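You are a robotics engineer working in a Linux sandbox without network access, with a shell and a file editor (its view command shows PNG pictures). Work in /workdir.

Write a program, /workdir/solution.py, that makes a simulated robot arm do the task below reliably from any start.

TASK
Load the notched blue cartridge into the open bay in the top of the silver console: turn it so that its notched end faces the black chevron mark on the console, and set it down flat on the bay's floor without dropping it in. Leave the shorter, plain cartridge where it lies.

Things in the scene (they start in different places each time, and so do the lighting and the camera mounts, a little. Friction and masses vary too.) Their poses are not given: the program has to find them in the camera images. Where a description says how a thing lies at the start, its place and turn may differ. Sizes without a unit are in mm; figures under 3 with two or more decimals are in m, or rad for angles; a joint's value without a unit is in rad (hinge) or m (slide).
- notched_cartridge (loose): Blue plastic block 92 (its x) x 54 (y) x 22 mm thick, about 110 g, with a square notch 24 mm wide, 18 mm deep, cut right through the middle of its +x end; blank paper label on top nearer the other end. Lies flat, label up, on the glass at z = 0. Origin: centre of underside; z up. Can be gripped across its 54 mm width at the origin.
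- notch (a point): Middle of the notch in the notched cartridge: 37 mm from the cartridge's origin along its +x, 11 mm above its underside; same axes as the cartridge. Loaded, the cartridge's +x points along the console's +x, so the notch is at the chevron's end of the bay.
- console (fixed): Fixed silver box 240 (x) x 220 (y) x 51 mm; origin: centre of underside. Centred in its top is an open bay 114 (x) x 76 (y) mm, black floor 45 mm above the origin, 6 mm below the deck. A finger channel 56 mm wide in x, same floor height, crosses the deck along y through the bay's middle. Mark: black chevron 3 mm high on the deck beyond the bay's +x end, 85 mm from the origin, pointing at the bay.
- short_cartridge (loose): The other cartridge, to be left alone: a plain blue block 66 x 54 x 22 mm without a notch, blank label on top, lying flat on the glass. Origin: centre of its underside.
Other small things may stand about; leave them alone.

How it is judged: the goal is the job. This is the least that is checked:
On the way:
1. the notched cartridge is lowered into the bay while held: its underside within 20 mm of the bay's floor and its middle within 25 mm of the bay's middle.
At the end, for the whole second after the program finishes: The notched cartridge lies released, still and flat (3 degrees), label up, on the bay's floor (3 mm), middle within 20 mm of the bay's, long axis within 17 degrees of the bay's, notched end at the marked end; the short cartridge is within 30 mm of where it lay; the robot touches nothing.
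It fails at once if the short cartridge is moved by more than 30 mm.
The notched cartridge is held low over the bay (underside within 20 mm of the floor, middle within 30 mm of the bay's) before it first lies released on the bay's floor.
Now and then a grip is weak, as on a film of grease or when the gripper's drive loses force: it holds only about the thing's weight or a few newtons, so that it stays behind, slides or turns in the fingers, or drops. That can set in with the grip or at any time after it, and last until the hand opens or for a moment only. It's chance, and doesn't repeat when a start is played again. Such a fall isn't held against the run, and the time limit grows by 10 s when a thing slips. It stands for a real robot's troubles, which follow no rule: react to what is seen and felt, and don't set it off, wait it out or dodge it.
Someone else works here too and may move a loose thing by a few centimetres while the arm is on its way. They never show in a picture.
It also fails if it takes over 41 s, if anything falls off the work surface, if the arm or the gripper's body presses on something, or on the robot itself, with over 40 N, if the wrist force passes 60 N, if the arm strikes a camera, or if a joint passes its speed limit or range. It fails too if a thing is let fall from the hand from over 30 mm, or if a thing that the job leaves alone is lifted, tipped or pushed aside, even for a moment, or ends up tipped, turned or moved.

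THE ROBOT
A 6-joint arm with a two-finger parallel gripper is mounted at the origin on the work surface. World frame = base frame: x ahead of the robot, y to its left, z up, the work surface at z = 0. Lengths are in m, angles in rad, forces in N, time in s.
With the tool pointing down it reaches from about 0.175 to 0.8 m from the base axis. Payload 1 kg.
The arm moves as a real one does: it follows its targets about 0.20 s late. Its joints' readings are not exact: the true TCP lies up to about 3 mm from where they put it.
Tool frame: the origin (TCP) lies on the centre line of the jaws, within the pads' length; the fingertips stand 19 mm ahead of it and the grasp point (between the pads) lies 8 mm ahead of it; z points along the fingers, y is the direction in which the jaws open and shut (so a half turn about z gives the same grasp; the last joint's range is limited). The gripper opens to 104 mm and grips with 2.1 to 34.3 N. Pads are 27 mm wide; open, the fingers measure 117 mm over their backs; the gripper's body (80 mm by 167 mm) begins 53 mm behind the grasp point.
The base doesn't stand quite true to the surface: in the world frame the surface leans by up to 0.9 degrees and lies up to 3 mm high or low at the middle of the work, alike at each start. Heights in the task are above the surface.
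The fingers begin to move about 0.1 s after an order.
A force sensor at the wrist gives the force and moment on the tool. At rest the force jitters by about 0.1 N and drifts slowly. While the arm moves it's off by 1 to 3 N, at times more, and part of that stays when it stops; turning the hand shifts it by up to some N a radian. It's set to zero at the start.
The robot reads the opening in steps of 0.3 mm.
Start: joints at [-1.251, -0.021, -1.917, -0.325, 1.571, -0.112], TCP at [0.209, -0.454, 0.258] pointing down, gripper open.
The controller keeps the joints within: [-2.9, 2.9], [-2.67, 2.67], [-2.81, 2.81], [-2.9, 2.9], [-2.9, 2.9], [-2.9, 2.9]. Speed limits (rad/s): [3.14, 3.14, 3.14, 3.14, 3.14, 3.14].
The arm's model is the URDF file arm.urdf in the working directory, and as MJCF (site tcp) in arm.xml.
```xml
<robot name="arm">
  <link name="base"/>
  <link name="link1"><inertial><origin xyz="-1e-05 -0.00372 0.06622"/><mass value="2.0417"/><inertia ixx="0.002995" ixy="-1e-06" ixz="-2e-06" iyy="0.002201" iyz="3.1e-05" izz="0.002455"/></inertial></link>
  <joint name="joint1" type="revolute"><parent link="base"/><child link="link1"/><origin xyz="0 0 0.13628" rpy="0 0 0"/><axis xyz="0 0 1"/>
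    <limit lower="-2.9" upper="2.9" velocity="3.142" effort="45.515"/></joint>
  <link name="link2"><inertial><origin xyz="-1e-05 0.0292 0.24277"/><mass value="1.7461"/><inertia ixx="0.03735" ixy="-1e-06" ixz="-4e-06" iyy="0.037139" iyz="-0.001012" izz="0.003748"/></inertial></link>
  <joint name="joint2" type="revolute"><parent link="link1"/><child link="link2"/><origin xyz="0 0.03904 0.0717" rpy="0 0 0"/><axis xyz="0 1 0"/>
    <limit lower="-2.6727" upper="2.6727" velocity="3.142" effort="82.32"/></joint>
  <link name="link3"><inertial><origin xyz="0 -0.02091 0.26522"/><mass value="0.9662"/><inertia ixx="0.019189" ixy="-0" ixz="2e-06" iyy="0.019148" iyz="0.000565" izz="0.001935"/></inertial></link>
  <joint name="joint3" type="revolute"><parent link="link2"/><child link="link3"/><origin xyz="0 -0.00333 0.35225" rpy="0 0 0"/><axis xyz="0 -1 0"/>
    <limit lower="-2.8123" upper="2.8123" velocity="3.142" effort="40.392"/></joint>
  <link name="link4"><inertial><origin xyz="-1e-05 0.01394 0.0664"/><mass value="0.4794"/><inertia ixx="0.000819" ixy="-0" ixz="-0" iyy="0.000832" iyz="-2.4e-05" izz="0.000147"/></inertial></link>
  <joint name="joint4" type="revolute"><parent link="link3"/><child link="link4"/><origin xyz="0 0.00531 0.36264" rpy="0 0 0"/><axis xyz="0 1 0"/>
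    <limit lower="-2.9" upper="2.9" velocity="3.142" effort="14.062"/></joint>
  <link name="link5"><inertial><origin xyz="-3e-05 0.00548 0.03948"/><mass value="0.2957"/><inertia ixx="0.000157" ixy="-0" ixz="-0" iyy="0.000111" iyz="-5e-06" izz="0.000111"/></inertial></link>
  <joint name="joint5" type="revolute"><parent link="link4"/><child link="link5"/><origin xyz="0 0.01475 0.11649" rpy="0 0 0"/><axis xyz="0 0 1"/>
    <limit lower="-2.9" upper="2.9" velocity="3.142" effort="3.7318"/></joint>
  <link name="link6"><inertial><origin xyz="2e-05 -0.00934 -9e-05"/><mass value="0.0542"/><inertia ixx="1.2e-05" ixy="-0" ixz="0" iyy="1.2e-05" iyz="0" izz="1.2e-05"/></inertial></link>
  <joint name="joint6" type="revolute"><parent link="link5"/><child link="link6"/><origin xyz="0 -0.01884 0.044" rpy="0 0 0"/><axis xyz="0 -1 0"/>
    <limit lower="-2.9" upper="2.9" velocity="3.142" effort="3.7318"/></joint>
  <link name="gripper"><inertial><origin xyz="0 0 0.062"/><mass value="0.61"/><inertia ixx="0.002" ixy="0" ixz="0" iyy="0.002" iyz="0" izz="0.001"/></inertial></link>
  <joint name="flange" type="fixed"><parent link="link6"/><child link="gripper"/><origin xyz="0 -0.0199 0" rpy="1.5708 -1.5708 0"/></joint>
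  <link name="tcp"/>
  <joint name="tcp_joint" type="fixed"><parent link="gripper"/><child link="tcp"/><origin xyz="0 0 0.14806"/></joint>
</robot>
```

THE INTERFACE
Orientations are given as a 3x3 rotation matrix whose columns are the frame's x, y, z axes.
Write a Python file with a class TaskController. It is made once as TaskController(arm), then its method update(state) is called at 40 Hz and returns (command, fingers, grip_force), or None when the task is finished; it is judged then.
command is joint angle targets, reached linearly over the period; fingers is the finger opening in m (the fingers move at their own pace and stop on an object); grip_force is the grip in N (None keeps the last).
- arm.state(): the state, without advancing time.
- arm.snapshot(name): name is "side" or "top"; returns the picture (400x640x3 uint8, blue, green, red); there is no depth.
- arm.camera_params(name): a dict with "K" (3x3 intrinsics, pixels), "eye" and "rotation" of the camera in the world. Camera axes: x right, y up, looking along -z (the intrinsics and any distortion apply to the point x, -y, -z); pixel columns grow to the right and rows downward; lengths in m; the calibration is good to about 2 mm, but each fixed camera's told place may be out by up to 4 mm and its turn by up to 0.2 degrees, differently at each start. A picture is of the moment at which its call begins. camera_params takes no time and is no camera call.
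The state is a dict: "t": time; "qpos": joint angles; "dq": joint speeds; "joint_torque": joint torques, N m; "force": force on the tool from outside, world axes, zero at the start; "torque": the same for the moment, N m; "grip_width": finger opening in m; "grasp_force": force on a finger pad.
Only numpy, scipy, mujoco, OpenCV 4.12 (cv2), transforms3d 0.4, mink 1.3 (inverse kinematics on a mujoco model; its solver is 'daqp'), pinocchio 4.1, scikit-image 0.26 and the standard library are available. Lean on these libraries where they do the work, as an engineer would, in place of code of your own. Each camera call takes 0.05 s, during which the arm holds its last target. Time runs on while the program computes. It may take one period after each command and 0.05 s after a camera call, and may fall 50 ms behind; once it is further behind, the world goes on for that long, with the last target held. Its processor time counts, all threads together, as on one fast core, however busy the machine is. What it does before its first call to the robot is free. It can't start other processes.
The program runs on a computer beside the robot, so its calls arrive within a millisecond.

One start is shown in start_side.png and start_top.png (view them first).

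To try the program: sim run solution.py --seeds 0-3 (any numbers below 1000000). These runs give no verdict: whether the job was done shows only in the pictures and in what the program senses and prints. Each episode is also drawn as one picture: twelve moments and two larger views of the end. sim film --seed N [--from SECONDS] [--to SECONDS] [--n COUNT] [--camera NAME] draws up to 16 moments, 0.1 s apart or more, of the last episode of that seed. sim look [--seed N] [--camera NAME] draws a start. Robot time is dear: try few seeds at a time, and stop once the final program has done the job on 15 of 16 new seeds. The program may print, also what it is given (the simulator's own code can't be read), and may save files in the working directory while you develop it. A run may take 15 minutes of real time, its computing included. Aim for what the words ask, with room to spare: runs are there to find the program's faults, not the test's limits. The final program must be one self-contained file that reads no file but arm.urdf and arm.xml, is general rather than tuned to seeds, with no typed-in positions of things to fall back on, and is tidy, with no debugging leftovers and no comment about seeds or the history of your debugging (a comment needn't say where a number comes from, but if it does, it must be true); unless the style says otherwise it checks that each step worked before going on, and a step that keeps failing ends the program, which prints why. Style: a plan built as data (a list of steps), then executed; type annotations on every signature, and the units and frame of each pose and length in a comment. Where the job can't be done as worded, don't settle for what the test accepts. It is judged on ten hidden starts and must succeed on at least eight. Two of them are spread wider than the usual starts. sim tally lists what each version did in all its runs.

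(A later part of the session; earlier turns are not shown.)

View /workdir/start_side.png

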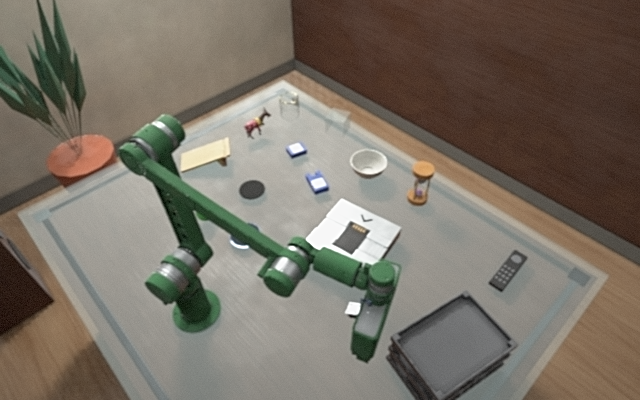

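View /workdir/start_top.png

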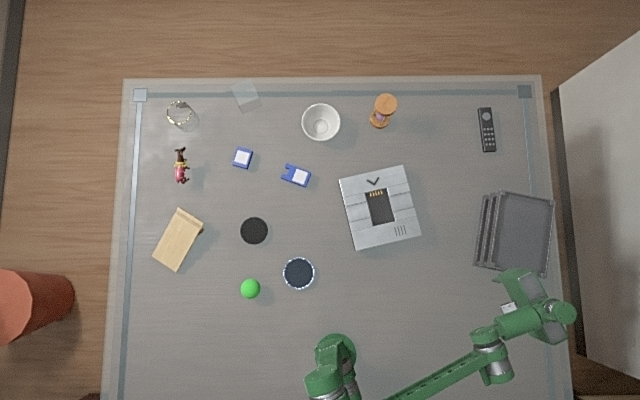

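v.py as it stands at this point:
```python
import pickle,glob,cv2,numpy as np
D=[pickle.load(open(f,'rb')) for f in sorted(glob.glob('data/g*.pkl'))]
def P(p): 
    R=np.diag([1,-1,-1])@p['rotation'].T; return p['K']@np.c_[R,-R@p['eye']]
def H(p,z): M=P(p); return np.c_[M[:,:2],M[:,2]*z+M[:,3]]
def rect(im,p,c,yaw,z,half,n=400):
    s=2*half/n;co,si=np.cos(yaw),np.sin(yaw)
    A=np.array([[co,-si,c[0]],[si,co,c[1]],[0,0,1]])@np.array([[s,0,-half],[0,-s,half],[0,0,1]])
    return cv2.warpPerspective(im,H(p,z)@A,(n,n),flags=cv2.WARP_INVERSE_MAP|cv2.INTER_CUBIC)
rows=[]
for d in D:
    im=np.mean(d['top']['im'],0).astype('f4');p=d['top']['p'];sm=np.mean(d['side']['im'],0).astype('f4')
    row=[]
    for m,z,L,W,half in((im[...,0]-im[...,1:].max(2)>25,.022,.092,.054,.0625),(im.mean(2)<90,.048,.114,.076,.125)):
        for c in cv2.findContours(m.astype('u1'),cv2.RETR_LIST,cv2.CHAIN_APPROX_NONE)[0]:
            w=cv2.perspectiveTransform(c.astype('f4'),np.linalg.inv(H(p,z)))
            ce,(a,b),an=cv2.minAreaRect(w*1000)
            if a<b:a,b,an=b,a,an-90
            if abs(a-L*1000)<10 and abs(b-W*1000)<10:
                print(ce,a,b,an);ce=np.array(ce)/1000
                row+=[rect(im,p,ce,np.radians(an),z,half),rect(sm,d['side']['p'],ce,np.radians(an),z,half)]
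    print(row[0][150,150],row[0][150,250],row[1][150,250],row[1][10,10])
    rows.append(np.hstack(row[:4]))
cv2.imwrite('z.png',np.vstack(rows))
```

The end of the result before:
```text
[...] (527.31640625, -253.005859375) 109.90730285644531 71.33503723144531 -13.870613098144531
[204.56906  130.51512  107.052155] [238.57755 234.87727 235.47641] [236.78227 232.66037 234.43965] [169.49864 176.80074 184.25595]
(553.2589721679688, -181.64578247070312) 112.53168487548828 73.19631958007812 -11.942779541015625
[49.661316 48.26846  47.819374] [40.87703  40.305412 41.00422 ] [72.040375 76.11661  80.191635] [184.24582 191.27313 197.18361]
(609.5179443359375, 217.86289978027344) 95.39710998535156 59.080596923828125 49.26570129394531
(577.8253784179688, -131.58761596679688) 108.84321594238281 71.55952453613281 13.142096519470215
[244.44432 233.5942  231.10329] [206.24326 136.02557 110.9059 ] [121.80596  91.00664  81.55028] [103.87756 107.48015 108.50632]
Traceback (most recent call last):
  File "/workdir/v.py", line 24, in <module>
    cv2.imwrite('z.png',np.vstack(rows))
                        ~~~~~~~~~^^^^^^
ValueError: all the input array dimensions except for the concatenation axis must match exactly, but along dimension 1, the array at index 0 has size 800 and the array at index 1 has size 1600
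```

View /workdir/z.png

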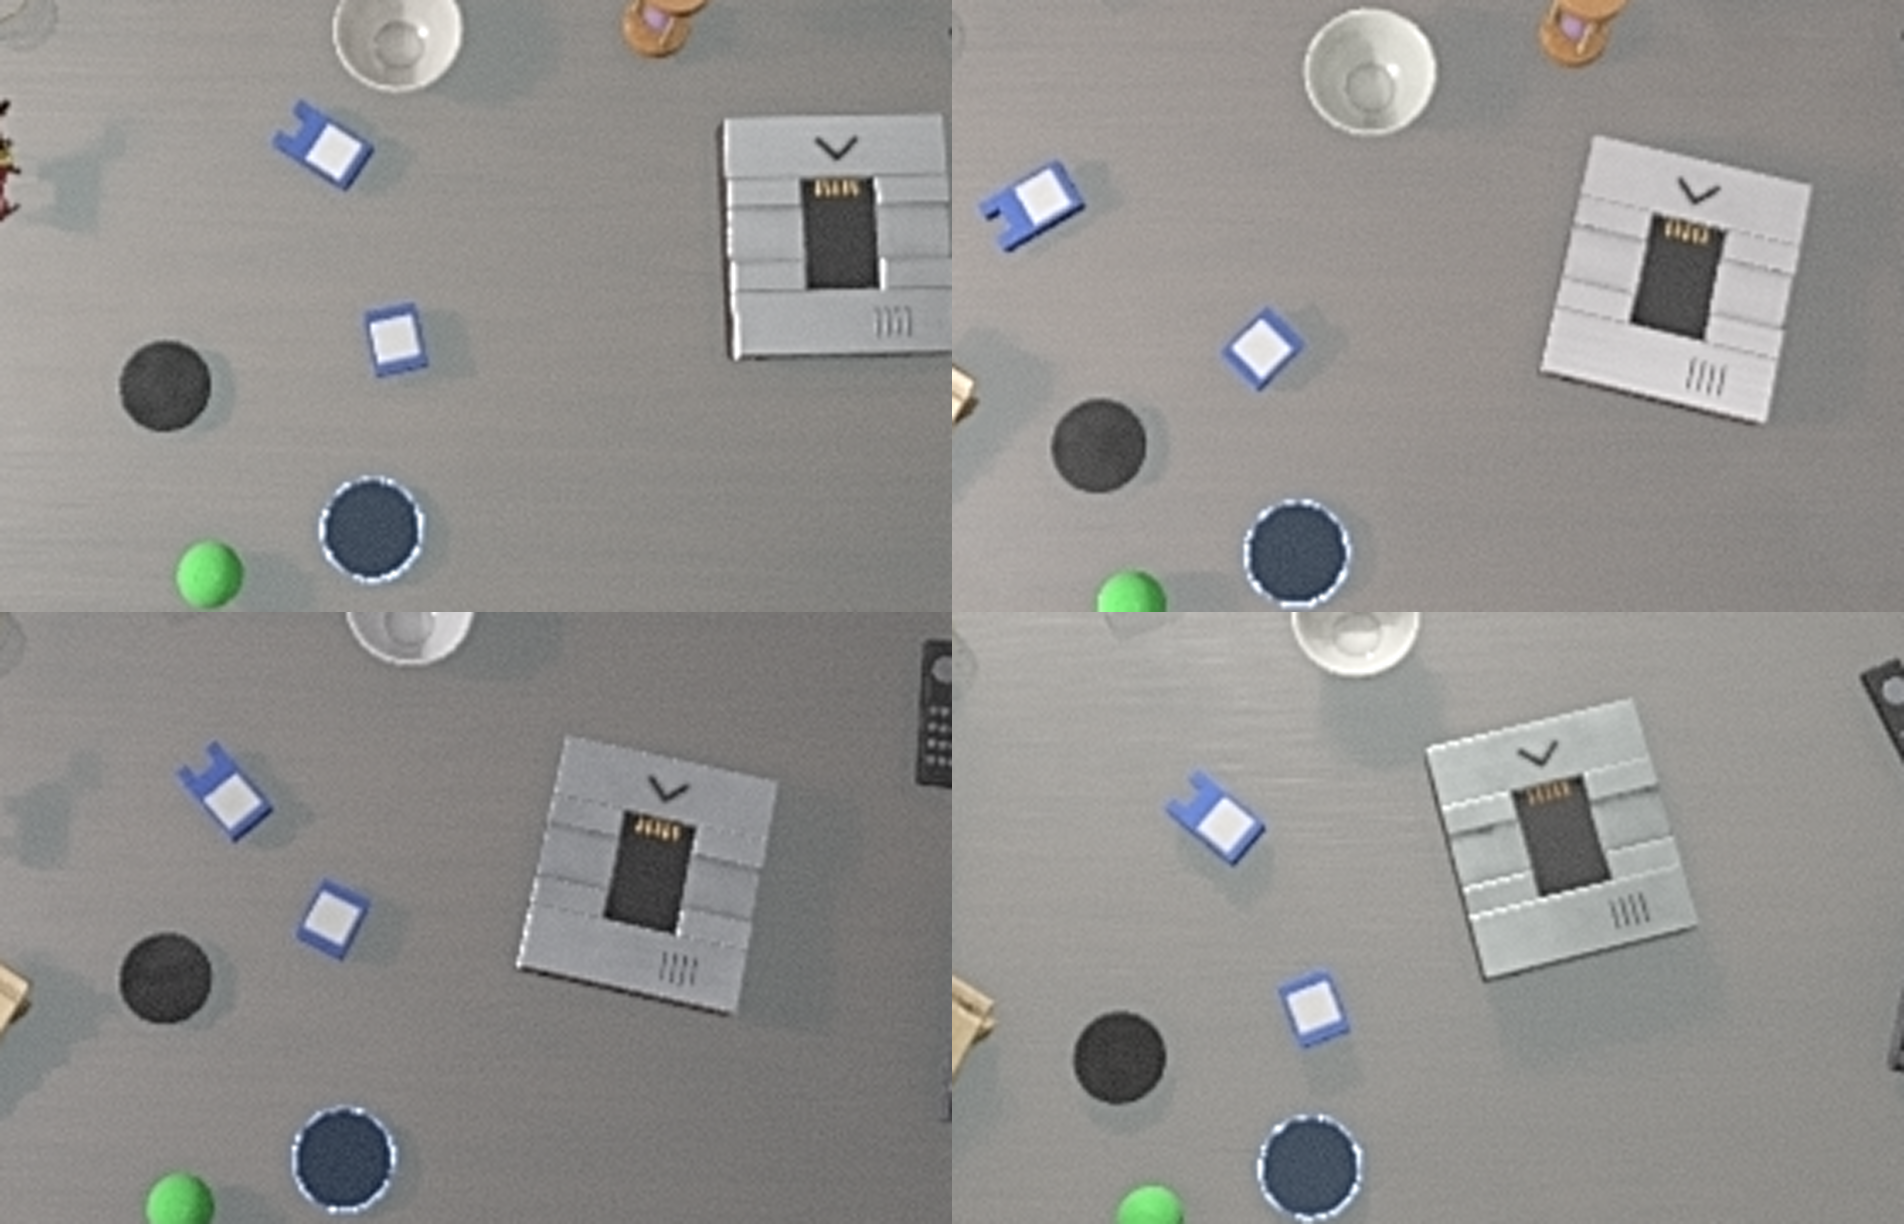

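```bash
cd /workdir; sed -i 's/<10 and abs(b-W\*1000)<10/<14 and abs(b-W*1000)<14/' v.py; python3 v.py
```

View /workdir/z.png

```text
(563.506591796875, -344.0685729980469) 109.71188354492188 70.68661499023438 1.8287880420684814
[54.523052 54.66908  54.35177 ] [50.878277 51.288837 51.693745] [57.765194 59.6862   60.24985 ] [139.88478 146.1956  147.8189 ]
(608.14501953125, 387.3834533691406) 95.00234985351562 62.046138763427734 -59.67055702209473
(527.31640625, -253.005859375) 109.90730285644531 71.33503723144531 -13.870613098144531
[204.56906  130.51512  107.052155] [238.57755 234.87727 235.47641] [236.78227 232.66037 234.43965] [169.49864 176.80074 184.25595]
(553.2589721679688, -181.64578247070312) 112.53168487548828 73.19631958007812 -11.942779541015625
[49.661316 48.26846  47.819374] [40.87703  40.305412 41.00422 ] [72.040375 76.11661  80.191635] [184.24582 191.27313 197.18361]
(609.5179443359375, 217.86289978027344) 95.39710998535156 59.080596923828125 49.26570129394531
(577.8253784179688, -131.58761596679688) 108.84321594238281 71.55952453613281 13.142096519470215
[244.44432 233.5942  231.10329] [206.24326 136.02557 110.9059 ] [121.80596  91.00664  81.55028] [103.87756 107.48015 108.50632]
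Traceback (most recent call last):
  File "/workdir/v.py", line 24, in <module>
    cv2.imwrite('z.png',np.vstack(rows))
                        ~~~~~~~~~^^^^^^
ValueError: all the input array dimensions except for the concatenation axis must match exactly, but along dimension 1, the array at index 0 has size 800 and the array at index 1 has size 1600
```

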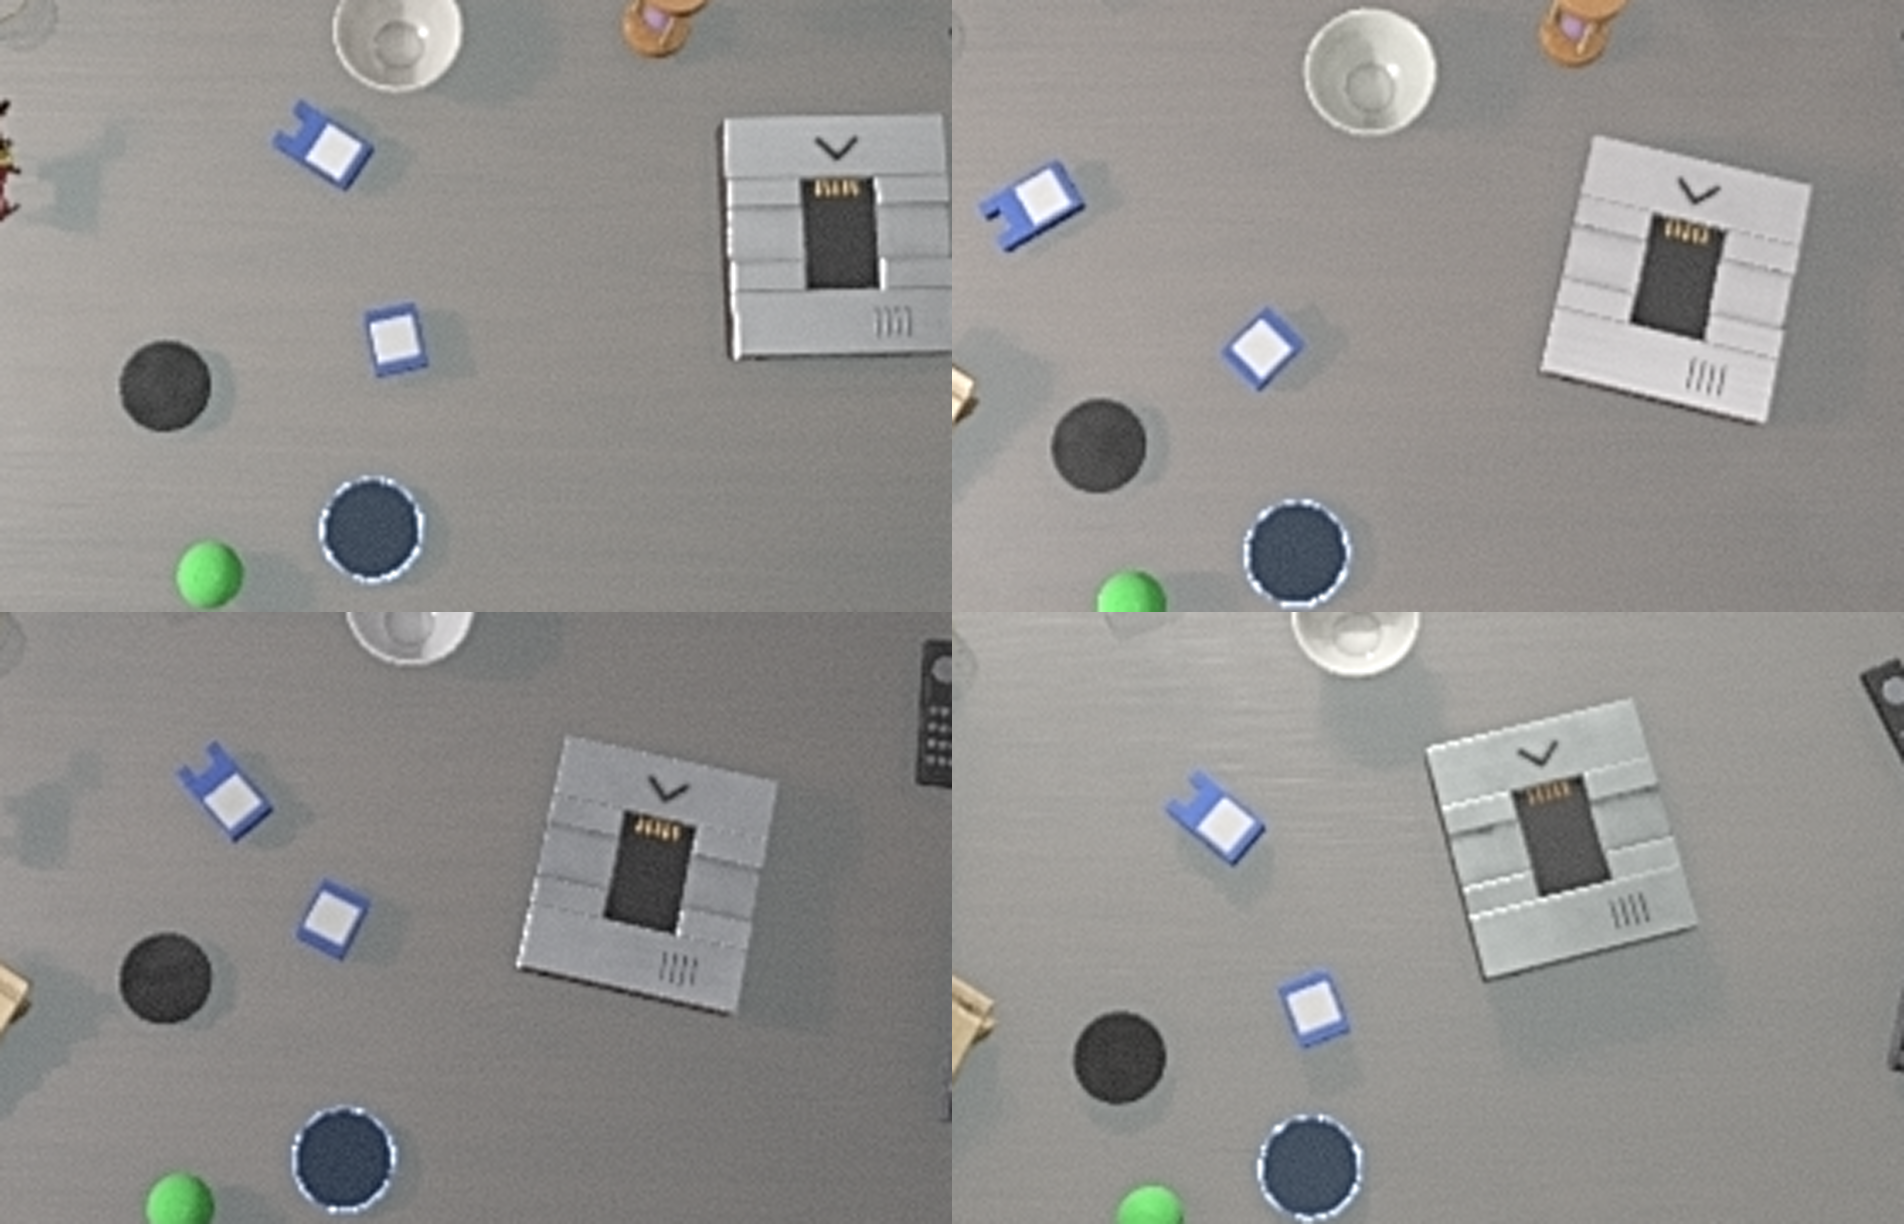

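```bash
cd /workdir; sed -i 's/minAreaRect(w\*1000)/minAreaRect(np.round(w*1000).astype("i4"))/; s/rows.append(np.hstack(row\[:4\]))/rows.append(np.hstack((row+row)[:4]))/' v.py; python3 v.py
```

View /workdir/z.png

```text
(563.0753784179688, -343.68707275390625) 109.76235961914062 71.13014221191406 1.9749338626861572
[53.919582 53.92516  53.64318 ] [50.727547 50.897427 51.068264] [57.859486 59.82504  60.224056] [140.81442 147.36778 148.81935]
(608.06884765625, 387.29803466796875) 94.79202270507812 61.95793914794922 -59.85861396789551
(526.9081420898438, -252.91900634765625) 110.16510772705078 71.62127685546875 -13.749046325683594
[204.56906  130.51512  107.052155] [238.02464 234.55142 235.19994] [237.91954 233.8118  235.58464] [169.56512 176.92514 184.29646]
(553.0587768554688, -181.63284301757812) 112.14220428466797 73.4107666015625 -11.689369201660156
[49.724346 48.31691  47.90115 ] [41.18799  40.59687  41.235092] [72.128136 75.99909  79.87058 ] [183.04277 190.21254 196.17247]
(609.505859375, 217.92355346679688) 95.3409423828125 58.571224212646484 49.398704528808594
(577.4186401367188, -131.45785522460938) 108.57038879394531 72.15177917480469 13.207928657531738
[244.44432 233.5942  231.10329] [206.29291  136.07524  110.971504] [121.79455   91.227844  81.87547 ] [103.82639 107.42793 108.44645]
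[ WARN:0@0.280] global loadsave.cpp:1063 imwrite_ Unsupported depth image for selected encoder is fallbacked to CV_8U.
```

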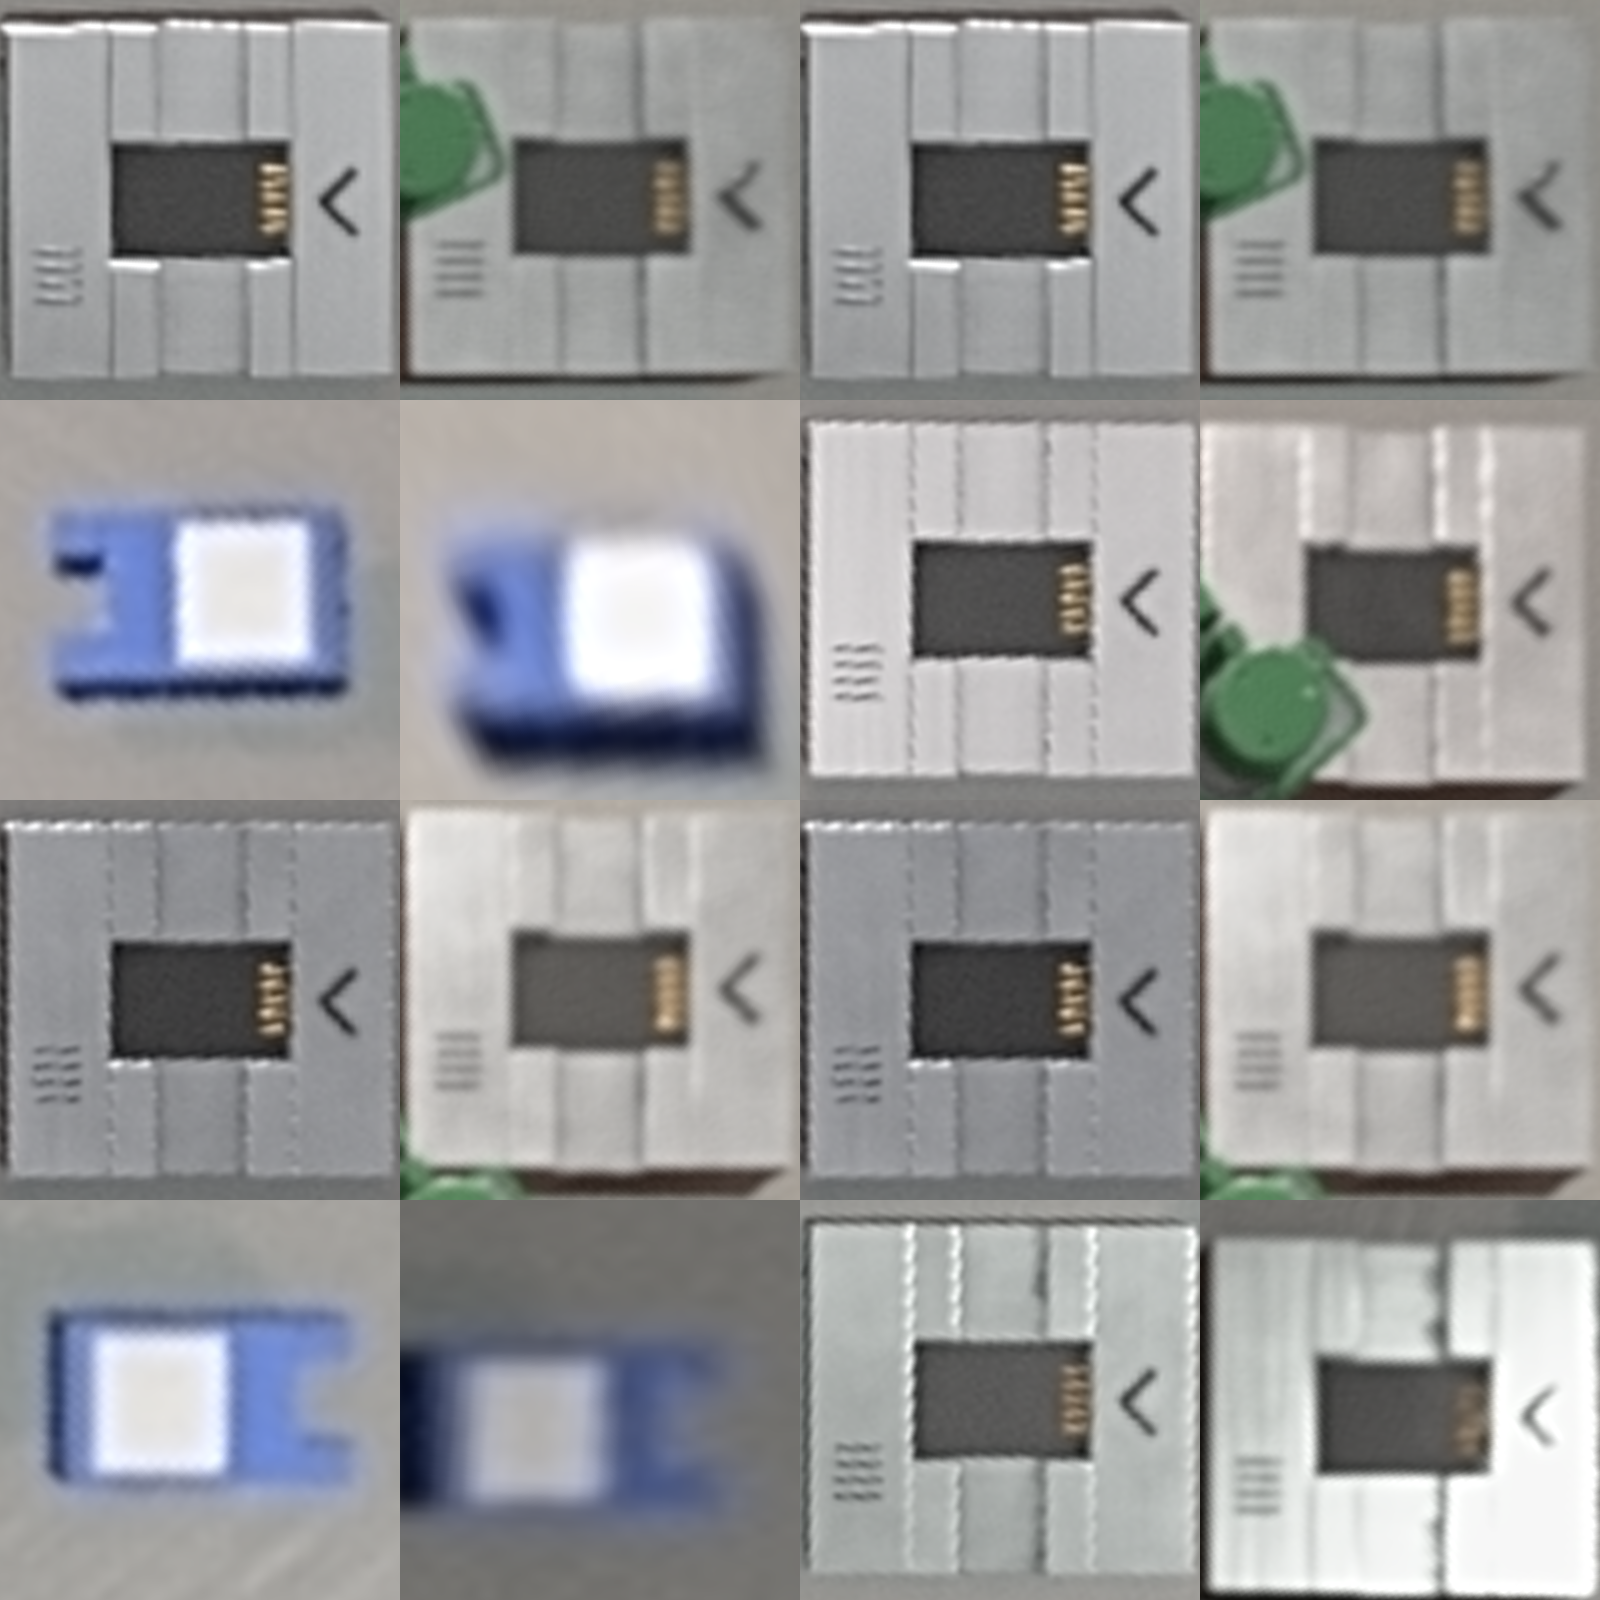

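```bash
cd /workdir; cat > p1.py <<'E'
"""Load the notched cartridge into the console's bay, notch towards the chevron.

Units are m, rad, s and N unless a comment says otherwise. A Pose is a 4x4 homogeneous
transform (translation in m), in the world frame unless a comment says otherwise.
Frames: cartridge = centre of its underside, +x to the notch, +z to the label;
bay = centre of the bay's floor, +x to the chevron, +z up;
tool = TCP, +z along the fingers, y across the jaws.
The job is the list of steps PLAN, at the end of the file.
"""

from dataclasses import dataclass
from typing import Any, Callable, Generator, Optional, Sequence

import cv2
import mink
import mujoco
import numpy as np
from scipy.interpolate import CubicSpline
from scipy.optimize import least_squares
from scipy.spatial.transform import Rotation

Array = np.ndarray
Pose = np.ndarray
Command = tuple[Array, float, float]  # joint targets (rad), finger opening (m), grip (N)
Motion = Generator[Command, None, None]

# The things: lengths in m, along the axes of each thing's own frame.
CARTRIDGE_LENGTH, CARTRIDGE_WIDTH, CARTRIDGE_HEIGHT = 0.092, 0.054, 0.022
SHORT_LENGTH = 0.066
NOTCH_DEPTH, NOTCH_WIDTH = 0.018, 0.024
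LABEL_LENGTH, LABEL_WIDTH, LABEL_X = 0.042, 0.044, -0.013
BALANCE_X = -0.0035  # the notched cartridge's centre of mass
BAY_LENGTH, BAY_WIDTH, BAY_DEPTH = 0.114, 0.076, 0.006
BAY_FLOOR = 0.045  # above the work surface
CONSOLE_LENGTH, CONSOLE_WIDTH, CHANNEL_WIDTH = 0.240, 0.220, 0.056

# The gripper: lengths in m, tool frame.
FINGERTIP_Z, BODY_Z = 0.019, -0.045
BODY_SIZE = (0.080, 0.167, 0.100)
FINGER_WIDTH, FINGER_THICKNESS = 0.027, 0.0065

#SETTINGS

# ---------------------------------------------------------------- geometry

X, Y, Z, ROLL, PITCH, YAW = range(6)  # the freedoms of a pose, in its own frame


def make_pose(position: Sequence[float] = (0, 0, 0), turn: Sequence[float] = (0, 0, 0)) -> Pose:
    """Pose from a position (m) and a rotation vector (rad), both in the parent frame."""
    pose = np.eye(4)
    pose[:3, :3] = Rotation.from_rotvec(turn).as_matrix()
    pose[:3, 3] = position
    return pose


def transform(pose: Pose, points: Array) -> Array:
    """Points (m) given in the pose's frame, expressed in its parent frame."""
    return points @ pose[:3, :3].T + pose[:3, 3]


def relative(frame: Pose, pose: Pose) -> Pose:
    """A world pose expressed in `frame`."""
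    return np.linalg.inv(frame) @ pose


def at_height(pose: Pose, height: float) -> Pose:
    """The pose moved vertically to world z = `height` (m)."""
    return make_pose((0, 0, height - pose[2, 3])) @ pose


def heading(pose: Pose) -> float:
    """Angle (rad) of the pose's x axis about its parent's z axis."""
    return float(np.arctan2(pose[1, 0], pose[0, 0]))


def tilt(pose: Pose) -> float:
    """Angle (rad) between the pose's z axis and its parent's."""
    return float(np.arccos(np.clip(pose[2, 2], -1, 1)))


def distance(first: Pose, second: Pose) -> float:
    """Distance (m) between the origins of two poses in the same frame."""
    return float(np.linalg.norm(first[:3, 3] - second[:3, 3]))


def rectangle(length: float, width: float, centre: Sequence[float]) -> Array:
    """Corners (m), anticlockwise about +z, of a level rectangle in the frame of `centre`."""
    signs = np.array([[1, -1, 0], [1, 1, 0], [-1, 1, 0], [-1, -1, 0]])
    return signs * (length / 2, width / 2, 0) + centre


# ---------------------------------------------------------------- what the things look like

@dataclass(frozen=True)
class Shape:
    """Flat faces in painting order. Faces with the same shade number look alike; 0 is the ground."""

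    faces: list[tuple[int, Array]]  # shade, corners (m, own frame, anticlockwise from outside)
    radius: float  # m about the origin: the part of a picture that a fit uses
    core: float  # m about the origin: the part of a picture that a search uses
    colour: tuple[float, float, float]  # weights of blue, green and red that bring it out
    contrast: tuple[float, ...]  # rough value of each shade under those weights


def cartridge_shape(outline: Array, label_x: float) -> Shape:
    """A blue block on `outline` with a label centred at `label_x` (m, cartridge frame)."""
    up = np.array([0, 0, CARTRIDGE_HEIGHT])
    walls = [(1 if start[0] == end[0] else 2, np.array([start, end, end + up, start + up]))
             for start, end in zip(outline, np.roll(outline, -1, axis=0))]
    walls.sort(key=lambda wall: np.abs(wall[1][:, 1]).max())  # the notch's walls go first
    label = rectangle(LABEL_LENGTH, LABEL_WIDTH, up + (label_x, 0, 0))
    faces = walls + [(3, outline[::-1]), (3, outline + up), (4, label)]
    return Shape(faces, 0.075, 0.060, (1, 0, -1), (0, 0.5, 0.5, 1, 0))


def notched_outline() -> Array:
    """Corners of the notched cartridge's underside (m, cartridge frame)."""
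    block = rectangle(CARTRIDGE_LENGTH, CARTRIDGE_WIDTH, (0, 0, 0))
    notch = rectangle(NOTCH_DEPTH, NOTCH_WIDTH, ((CARTRIDGE_LENGTH - NOTCH_DEPTH) / 2, 0, 0))
    return np.vstack([block[:1], notch[[0, 3, 2, 1]], block[1:]])


def bay_shape() -> Shape:
    """The black floor with its gold contacts, the deck round it and the chevron (m, bay frame)."""
    faces = [(1, rectangle(BAY_LENGTH, BAY_WIDTH, (0, 0, 0))),
             (2, rectangle(0.014, 0.044, (0.046, 0, 0)))]
    rim, beside = 0.020, (BAY_LENGTH - CHANNEL_WIDTH) / 2
    for end in (-1, 1):
        faces.append((0, rectangle(rim, BAY_WIDTH + 2 * rim, (end * (BAY_LENGTH + rim) / 2, 0, BAY_DEPTH))))
        for side in (-1, 1):
            centre = (end * (BAY_LENGTH - beside) / 2, side * (BAY_WIDTH + rim) / 2, BAY_DEPTH)
            faces.append((0, rectangle(beside, rim, centre)))
    chevron = [(0.073, 0), (0.095, -0.022), (0.099, -0.018), (0.082, 0), (0.099, 0.018), (0.095, 0.022)]
    faces.append((1, np.array([(x, y, BAY_DEPTH + 0.002) for x, y in chevron])))
    return Shape(faces, 0.104, 0.075, (-0.4, -0.3, -0.3), (0, 1, 0.6))


NOTCHED = cartridge_shape(notched_outline(), LABEL_X)
SHORT = cartridge_shape(rectangle(SHORT_LENGTH, CARTRIDGE_WIDTH, (0, 0, 0)), 0.0)
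BAY = bay_shape()


# ---------------------------------------------------------------- vision

SUPERSAMPLING = 4
BLUR = 0.9  # pixels


@dataclass(frozen=True)
class Match:
    pose: Pose
    score: float  # share of the picture's variance round the pose that the shape explains


class View:
    """One picture with its camera's geometry."""

    def __init__(self, image: Array, params: dict[str, Array], shift: Array) -> None:
        """`shift` (m, world) corrects the camera's told place."""
        self.image = image.astype(np.float32)
        self.eye = params["eye"] + shift  # m, world
        self.focal = params["K"][0, 0]  # pixels
        self.matrix = params["K"] @ np.diag([1, -1, -1]) @ params["rotation"].T
        blue, green, red = cv2.split(cv2.blur(self.image, (3, 3)))
        self.hidden = (green > 1.12 * np.maximum(blue, red) + 3).astype(np.uint8)  # the green robot

    def project(self, points: Array) -> Array:
        """Pixels (column, row) of points (m, world)."""
        rays = (points - self.eye) @ self.matrix.T
        return rays[..., :2] / rays[..., 2:]

    def locate(self, pixel: Sequence[float], height: float) -> Array:
        """The point (m, world) seen at a pixel, given its world z (m)."""
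        ray = np.linalg.solve(self.matrix, [*pixel, 1])
        return self.eye + ray * (height - self.eye[2]) / ray[2]

    def hide(self, corners: Array) -> None:
        """Ignore the pixels covered by the convex body with these corners (m, world)."""
        hull = cv2.convexHull(np.round(self.project(corners)).astype(np.int32))
        cv2.fillConvexPoly(self.hidden, hull, 1)

    def window(self, pose: Pose, radius: float) -> tuple[Array, Array]:
        """Top left pixel and mask of the level disc of `radius` (m) about the pose's origin."""
        angles = np.linspace(0, 2 * np.pi, 24, endpoint=False)
        disc = pose[:3, 3] + radius * np.column_stack([np.cos(angles), np.sin(angles), 0 * angles])
        rim = np.round(self.project(disc)).astype(np.int32)
        corner = rim.min(axis=0)
        mask = np.zeros((np.ptp(rim, axis=0) + 1)[::-1], np.uint8)
        return corner, cv2.fillConvexPoly(mask, rim - corner, 1) > 0

    def draw(self, shape: Shape, pose: Pose, corner: Array, size: tuple[int, ...]) -> Array:
        """How much of each pixel of a window each shade covers: (rows, columns, shades)."""
        canvas = np.zeros((size[0] * SUPERSAMPLING, size[1] * SUPERSAMPLING), np.uint8)
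        for shade, corners in shape.faces:
            pixels = (self.project(transform(pose, corners)) - corner + 0.5) * SUPERSAMPLING - 0.5
            polygon = np.round(pixels * 16).astype(np.int32)
            if cv2.contourArea(polygon, oriented=True) < 0:  # it faces the camera
                cv2.fillPoly(canvas, [polygon], shade, shift=4)
        layers = [cv2.resize(cv2.inRange(canvas, shade, shade), size[::-1], interpolation=cv2.INTER_AREA)
                  for shade in range(len(shape.contrast))]
        return cv2.GaussianBlur(cv2.merge(layers).astype(np.float32) / 255, (0, 0), BLUR)


def crop(picture: Array, corner: Array, size: tuple[int, ...], outside: int = 0) -> Array:
    """The window of `size` (rows, columns) at the pixel `corner`, padded with `outside`."""
    move = np.array([[1, 0, -corner[0]], [0, 1, -corner[1]]], float)
    return cv2.warpAffine(picture, move, size[::-1], flags=cv2.INTER_NEAREST, borderValue=outside)


class Patch:
    """The unhidden pixels of a view round a guessed pose, for comparison with a shape."""

    def __init__(self, view: View, shape: Shape, guess: Pose) -> None:
        self.view, self.shape = view, shape
        self.corner, disc = view.window(guess, shape.radius)
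        self.used = disc & (crop(view.hidden, self.corner, disc.shape, outside=1) == 0)
        self.values = crop(view.image, self.corner, disc.shape)[self.used] @ shape.colour

    def visible(self, pose: Pose) -> float:
        """Share of the shape at `pose` that the patch shows."""
        cover = self.view.draw(self.shape, pose, self.corner, self.used.shape) @ self.shape.contrast
        return float(cover[self.used].sum() / max(cover.sum(), 1))

    def misfit(self, pose: Pose) -> Array:
        """Picture minus drawing. The shades are fitted, drawn towards their expected contrast."""
        cover = self.view.draw(self.shape, pose, self.corner, self.used.shape)[self.used]
        basis = np.column_stack([np.ones(len(cover)), cover @ self.shape.contrast, cover])
        ridge = np.diag([1e-6, 1e-6] + [3.0] * cover.shape[1])
        weights = np.linalg.solve(basis.T @ basis + ridge, basis.T @ self.values)
        return self.values - (basis @ weights if weights[1] > 0 else self.values.mean())


def fit(views: Sequence[View], shape: Shape, guess: Pose, freedoms: Sequence[int] = (X, Y, YAW)) -> Match:
    """Refine a pose along `freedoms` until the shape's drawing matches the views that show it."""
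    patches = [Patch(view, shape, guess) for view in views]
    patches = [patch for patch in patches if patch.visible(guess) > MIN_VISIBLE]
    if not patches:
        return Match(guess, 0.0)
    units = np.diag([0.001] * 3 + [0.025] * 3)[list(freedoms)]  # m and rad per step, frame of the guess

    def moved(steps: Array) -> Pose:
        return guess @ make_pose(*np.split(steps @ units, 2))

    def misfit(steps: Array) -> Array:
        pose = moved(steps)
        return np.concatenate([patch.misfit(pose) for patch in patches])

    def slopes(steps: Array) -> Array:
        return np.column_stack([misfit(steps + step) - misfit(steps - step) for step in np.eye(len(steps))]) / 2

    result = least_squares(misfit, np.zeros(len(freedoms)), slopes, x_scale=5.0, ftol=2e-3, xtol=1e-2, max_nfev=14)
    variance = sum(patch.values.var() * patch.values.size for patch in patches)
    return Match(moved(result.x), float(1 - 2 * result.cost / max(variance, 1)))


def search(view: View, shape: Shape, near: Pose, reach: float, count: int) -> list[Pose]:
    """The `count` likeliest level poses of a shape, at the height of `near` and within `reach` (m) of it."""
    area_corner, area = view.window(near, reach + shape.core)
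    first = np.maximum(area_corner, 0)
    last = np.minimum(area_corner + area.shape[::-1], view.hidden.shape[::-1])
    picture = view.image[first[1]:last[1], first[0]:last[0]] @ np.float32(shape.colour)
    corner, core = view.window(near, shape.core)
    if np.any(last - first < core.shape[::-1]):
        return []
    yaws = np.linspace(-np.pi, np.pi, 24, endpoint=False)
    drawings = [view.draw(shape, make_pose(near[:3, 3], (0, 0, yaw)), corner, core.shape) for yaw in yaws]
    scores = np.array([cv2.matchTemplate(picture, drawing @ np.float32(shape.contrast), cv2.TM_CCOEFF_NORMED)
                       for drawing in drawings])
    peaks, poses = scores.max(axis=0), []
    for _ in range(count):
        column, row = cv2.minMaxLoc(peaks)[3]
        pixel = view.project(near[:3, 3]) - corner + first + (column, row)
        poses.append(make_pose(view.locate(pixel, near[2, 3]), (0, 0, yaws[scores[:, row, column].argmax()])))
        cv2.circle(peaks, (column, row), min(core.shape) // 3, -1, cv2.FILLED)
    return poses


def best(matches: Sequence[Match]) -> Match:
    """The match with the highest score; one of score 0 if there is none."""
    return max(matches, key=lambda match: match.score, default=Match(np.eye(4), 0.0))

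E
cat > t1.py <<'E'
import pickle,glob,time
MIN_VISIBLE=.2
exec(open('p1.py').read())
cv2.setNumThreads(1)
np.set_printoptions(precision=1,suppress=True)
def s(m): return f"{m.pose[:3,3]*1000} yaw {np.degrees(heading(m.pose)):.1f} tilt {np.degrees(tilt(m.pose)):.1f} sc {m.score:.3f}"
for f in sorted(glob.glob('data/g*.pkl')):
    d=pickle.load(open(f,'rb'));V={n:View(d[n]['im'][0],d[n]['p'],0) for n in d}
    print()
    for nm,sh,z in(('bay',BAY,.045),('cart',NOTCHED,0)):
        t=time.process_time()
        c=search(V['top'],sh,make_pose(V['top'].locate((320,200),z)),.8,4);t1=time.process_time()
        ms=[fit([V['top']],sh,p) for p in c];print(nm,t1-t,time.process_time()-t1,[round(m.score,2) for m in ms],[round(fit([V['top']],SHORT,p).score,2) for p in c])
        m=best(ms);print('  top ',s(m),'flip',fit([V['top']],sh,m.pose@make_pose(turn=(0,0,np.pi))).score)
        m2=fit([V['side']],sh,m.pose);print('  side',s(m2))
        sv=View(d['side']['im'][1],d['side']['p'],m.pose[:3,3]-m2.pose[:3,3])
        print('  6dof',s(fit([V['top'],sv],sh,m.pose@make_pose((.004,.004,.01),(.2,.2,.1)),range(6))))
E
OMP_NUM_THREADS=1 python3 t1.py
```

```text

bay 0.09355055799999995 0.065395906 [0.85, 0.72, 0.44, 0.46] [-0.0, 0.47, 0.0, 0.3]
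  top  [ 562.5 -343.4   45. ] yaw 1.9 tilt 0.0 sc 0.853 flip 0.7729759753615151
  side [ 562.5 -341.5   45. ] yaw 1.7 tilt 0.0 sc 0.894
  6dof [ 562.9 -343.7   44.1] yaw 2.1 tilt 1.3 sc 0.875
cart 0.0688293000000001 0.07497339599999997 [0.9, 0.69, 0.52, 0.9] [0.46, 0.88, 0.47, 0.88]
  top  [199.6 204.6   0. ] yaw -103.4 tilt 0.0 sc 0.897 flip -4.440892098500626e-16
  side [199.6 204.6   0. ] yaw -103.4 tilt 0.0 sc -0.000
  6dof [202.6 199.7  10. ] yaw -96.5 tilt 16.2 sc 0.000

bay 0.08357649600000006 0.06518256499999997 [0.91, 0.71, 0.37, 0.47] [-0.0, 0.47, 0.0, 0.33]
  top  [ 526.9 -252.5   45. ] yaw -14.1 tilt 0.0 sc 0.910 flip 0.8251315859525099
  side [ 520.4 -253.7   45. ] yaw -14.3 tilt 0.0 sc 0.878
  6dof [ 527.  -252.6   45.2] yaw -14.3 tilt 2.0 sc 0.897
cart 0.06829246899999997 0.07252924400000005 [0.92, 0.71, 0.48, 0.92] [0.55, 0.9, 0.44, 0.91]
  top  [609.9 388.7   0. ] yaw 121.6 tilt 0.0 sc 0.921 flip 0.6893616058315316
  side [603.1 385.9   0. ] yaw 122.5 tilt 0.0 sc 0.894
  6dof [606.7 387.9   1.3] yaw 121.8 tilt 8.4 sc 0.919

bay 0.06519023500000021 0.05212309999999998 [0.87, 0.72, 0.45, 0.01] [0.0, 0.39, 0.29, 0.64]
  top  [ 552.4 -181.2   45. ] yaw -12.7 tilt 0.0 sc 0.868 flip 0.7758220182572523
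  side [ 553.3 -175.3   45. ] yaw -12.4 tilt 0.0 sc 0.899
  6dof [ 552.3 -181.3   45.8] yaw -11.5 tilt 2.3 sc 0.889
cart 0.0646522650000001 0.07806720999999994 [0.9, 0.67, 0.56, 0.92] [0.42, 0.9, 0.49, 0.9]
  top  [200.2 206.4   0. ] yaw -109.1 tilt 0.0 sc 0.922 flip 4.440892098500626e-16
  side [195.5 206.4   0. ] yaw -111.1 tilt 0.0 sc 0.400
  6dof [202.8 199.6   8.6] yaw -104.3 tilt 11.2 sc 0.029

bay 0.0648071149999998 0.06985716099999983 [0.8, 0.7, 0.46, 0.43] [0.0, 0.41, 0.34, 0.0]
  top  [ 577.9 -131.3   45. ] yaw 13.0 tilt 0.0 sc 0.802 flip 0.7604126390664974
  side [ 579.9 -140.4   45. ] yaw 12.9 tilt 0.0 sc 0.761
  6dof [ 578.3 -131.4   44.6] yaw 13.0 tilt 3.4 sc 0.794
cart 0.06541596599999977 0.06306544300000017 [0.91, 0.72, 0.54, 0.32] [0.55, 0.91, 0.52, 0.18]
  top  [610.3 218.8   0. ] yaw 47.6 tilt 0.0 sc 0.914 flip 0.6691379859737845
  side [610.8 207.6   0. ] yaw 46.8 tilt 0.0 sc 0.904
  6dof [608.2 219.9   2.4] yaw 49.4 tilt 9.5 sc 0.914
```

```bash
cd /workdir; python3 - <<'E'
s=open('p1.py').read()
s=s.replace('''def fit(views: Sequence[View], shape: Shape, guess: Pose, freedoms: Sequence[int] = (X, Y, YAW)) -> Match:
    """Refine a pose''','''def refine(views: Sequence[View], shape: Shape, guess: Pose, freedoms: Sequence[int]) -> Match:
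    """Move a pose''')
s=s.replace('''def search(''','''def fit(views: Sequence[View], shape: Shape, guess: Pose, freedoms: Sequence[int] = (X, Y, YAW)) -> Match:
    """Refine a pose, then refine it again and score it on pixels centred where it has moved to."""
    match = refine(views, shape, guess, freedoms)
    again = refine(views, shape, match.pose, freedoms)
    return again if distance(again.pose, match.pose) < MAX_DRIFT else Match(again.pose, 0.0)


def search(''')
open('p1.py','w').write(s)
E
sed -i 's/^MIN_VISIBLE=.2/MIN_VISIBLE=.2;MAX_DRIFT=.008/' t1.py; OMP_NUM_THREADS=1 python3 t1.py | grep -A3 cart
cat > ex.py <<'E'
MIN_VISIBLE=.2;MAX_DRIFT=.008
import pickle,time
class TaskController:
    def __init__(s,arm):
        s.arm=arm; s.m=mujoco.MjModel.from_xml_path('arm.xml'); s.c=mink.Configuration(s.m); s.t=mink.FrameTask('tcp','site',1,1); s.g=None; s.log=[]; s.pics=[]; s.w=.084
    def fk(s,q): s.c.update(q); return s.c.get_transform_frame_to_world('tcp','site').as_matrix()
    def ik(s,T,q):
        s.c.update(q); s.t.set_target(mink.SE3.from_matrix(T))
        for i in range(30):
            v=mink.solve_ik(s.c,[s.t],1,'daqp',1e-4); s.c.integrate_inplace(v*min(1,.4/max(abs(v).max(),1e-9)),1)
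            if abs(v).max()<1e-4:break
        return s.c.q
    def move(s,T,d):
        q0=s.q;q1=s.ik(T,q0);n=int(d*40)
        for i in range(1,n+1):
            u=i/n;s.q=q0+(q1-q0)*u**3*(10-15*u+6*u*u);yield
        yield from s.wait(.6)
    def wait(s,d):
        for i in range(int(d*40)):yield
    def snap(s,tag):
        d={n:(s.arm.snapshot(n),s.arm.camera_params(n)) for n in('top','side')};s.pics.append((tag,d,s.fk(s.st['qpos'])));return View(*d['top'],0)
    def touch(s):
        T=s.fk(s.q);f=s.st['force'][2]
        for i in range(120):
            T[2,3]-=.0005;s.q=s.ik(T,s.q);yield
            if s.st['force'][2]-f>4:break
        z=s.fk(s.st['qpos'])[2,3];print('touch',s.st['t'],z,T[2,3]);T[2,3]=z+s.back;s.q=s.ik(T,s.q);yield from s.wait(.5)
    def run(s):
        v=s.snap('start')
        b,c=[best([fit([v],sh,p) for p in search(v,sh,make_pose(v.locate((320,200),z)),.8,4)]).pose for sh,z in((BAY,.045),(NOTCHED,0))]
        G=lambda h:make_pose((BALANCE_X,0,h+.019),(np.pi,0,0))@F
        F=np.eye(4)
        print(s.fk(s.q))
        yield from s.move(at_height(c@G(0),.25),2);print(s.q)
        yield from s.move(c@G(.04),1.2);s.snap('hover')
        s.back=.003;yield from s.touch()
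        s.w=0;yield from s.wait(1);s.snap('grip')
        yield from s.move(c@G(.1),.8);s.snap('lift')
        yield from s.move(b@G(.06),1.6);print(s.q)
        yield from s.move(b@G(.025),.6);s.snap('over')
        s.back=0;yield from s.touch();s.snap('down')
        s.w=.074;yield from s.wait(.6)
        yield from s.move(b@G(.1),.8);s.snap('up')
        pickle.dump((s.log,s.pics,b,c),open(f'data/e{time.time_ns()}.pkl','wb'))
    def update(s,st):
        s.st=st
        if s.g is None:s.q=st['qpos'];s.g=s.run()
        try:next(s.g)
        except StopIteration:return None
        s.log.append((st,s.q,s.fk(st['qpos']),s.fk(s.q)))
        return s.q,s.w,30
E
cat p1.py ex.py > exp.py; sim run exp.py --seeds 1-1
```

```text
cart 0.07337988499999992 0.11352376100000006 [0.9, 0.69, 0.52, -0.0] [0.5, 0.89, 0.47, 0.09]
  top  [648.9 176.6   0. ] yaw 59.3 tilt 0.0 sc 0.897 flip 0.6988785978181118
  side [646.4 174.7   0. ] yaw 59.8 tilt 0.0 sc 0.904
  6dof [646.1 177.6   2.1] yaw 59.5 tilt 8.7 sc 0.901
--
cart 0.06438085399999993 0.1251556840000001 [0.92, 0.71, 0.5, 0.04] [0.55, 0.9, 0.44, 0.0]
  top  [609.9 388.7   0. ] yaw 121.6 tilt 0.0 sc 0.922 flip 0.6922293793981038
  side [601.7 385.3   0. ] yaw 122.4 tilt 0.0 sc 0.898
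  6dof [607.  388.6   1.7] yaw 122.7 tilt 6.8 sc 0.921
--
cart 0.0657549959999999 0.11111623700000006 [0.9, 0.67, 0.55, 0.0] [0.48, 0.9, 0.5, 0.08]
  top  [633.6 249.9   0. ] yaw 43.1 tilt 0.0 sc 0.901 flip 0.6308525309476128
  side [633.4 255.2   0. ] yaw 43.9 tilt 0.0 sc 0.893
  6dof [631.1 250.5   3.4] yaw 44.1 tilt 8.2 sc 0.898
--
cart 0.06166830099999965 0.10427741000000035 [0.92, 0.72, 0.54, 0.29] [0.55, 0.91, 0.52, 0.19]
  top  [610.4 218.8   0. ] yaw 48.6 tilt 0.0 sc 0.915 flip 0.660455649158703
  side [610.8 206.4   0. ] yaw 47.9 tilt 0.0 sc 0.907
  6dof [607.2 220.3   5.9] yaw 49.9 tilt 12.9 sc 0.914
seed 1: ran (18.89 s, 0.42 s of it while the program computed)
  peaks (forces smoothed over 0.04 s; joint_speed as a share of its limit): {'wrist_N': 11.48, 'joint_speed': 0.44}
  printed:
    [[ 4.16675909e-01 -9.09044719e-01 -4.34574783e-03  2.07325347e-01]
     [-9.09012243e-01 -4.16697924e-01  7.71890561e-03 -4.52698613e-01]
     [-8.82769448e-03  7.34055967e-04 -9.99960766e-01  2.54826379e-01]
     [ 0.00000000e+00  0.00000000e+00  0.00000000e+00  1.00000000e+00]]
    [ 0.25506267  0.38744014 -1.45505561 -0.27170147  1.57079328 -0.59297759]
    touch 7.0917 0.021649864480863396 0.01750000486403039
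    [-0.32072844  0.40488482 -1.82106661 -0.65515702  1.57079319 -0.54776569]
    touch 14.8917 0.06982765424395537 0.06499999726320205
seed 1 drawn, picture: /workdir/pics/film_5_1.png
1 run
```

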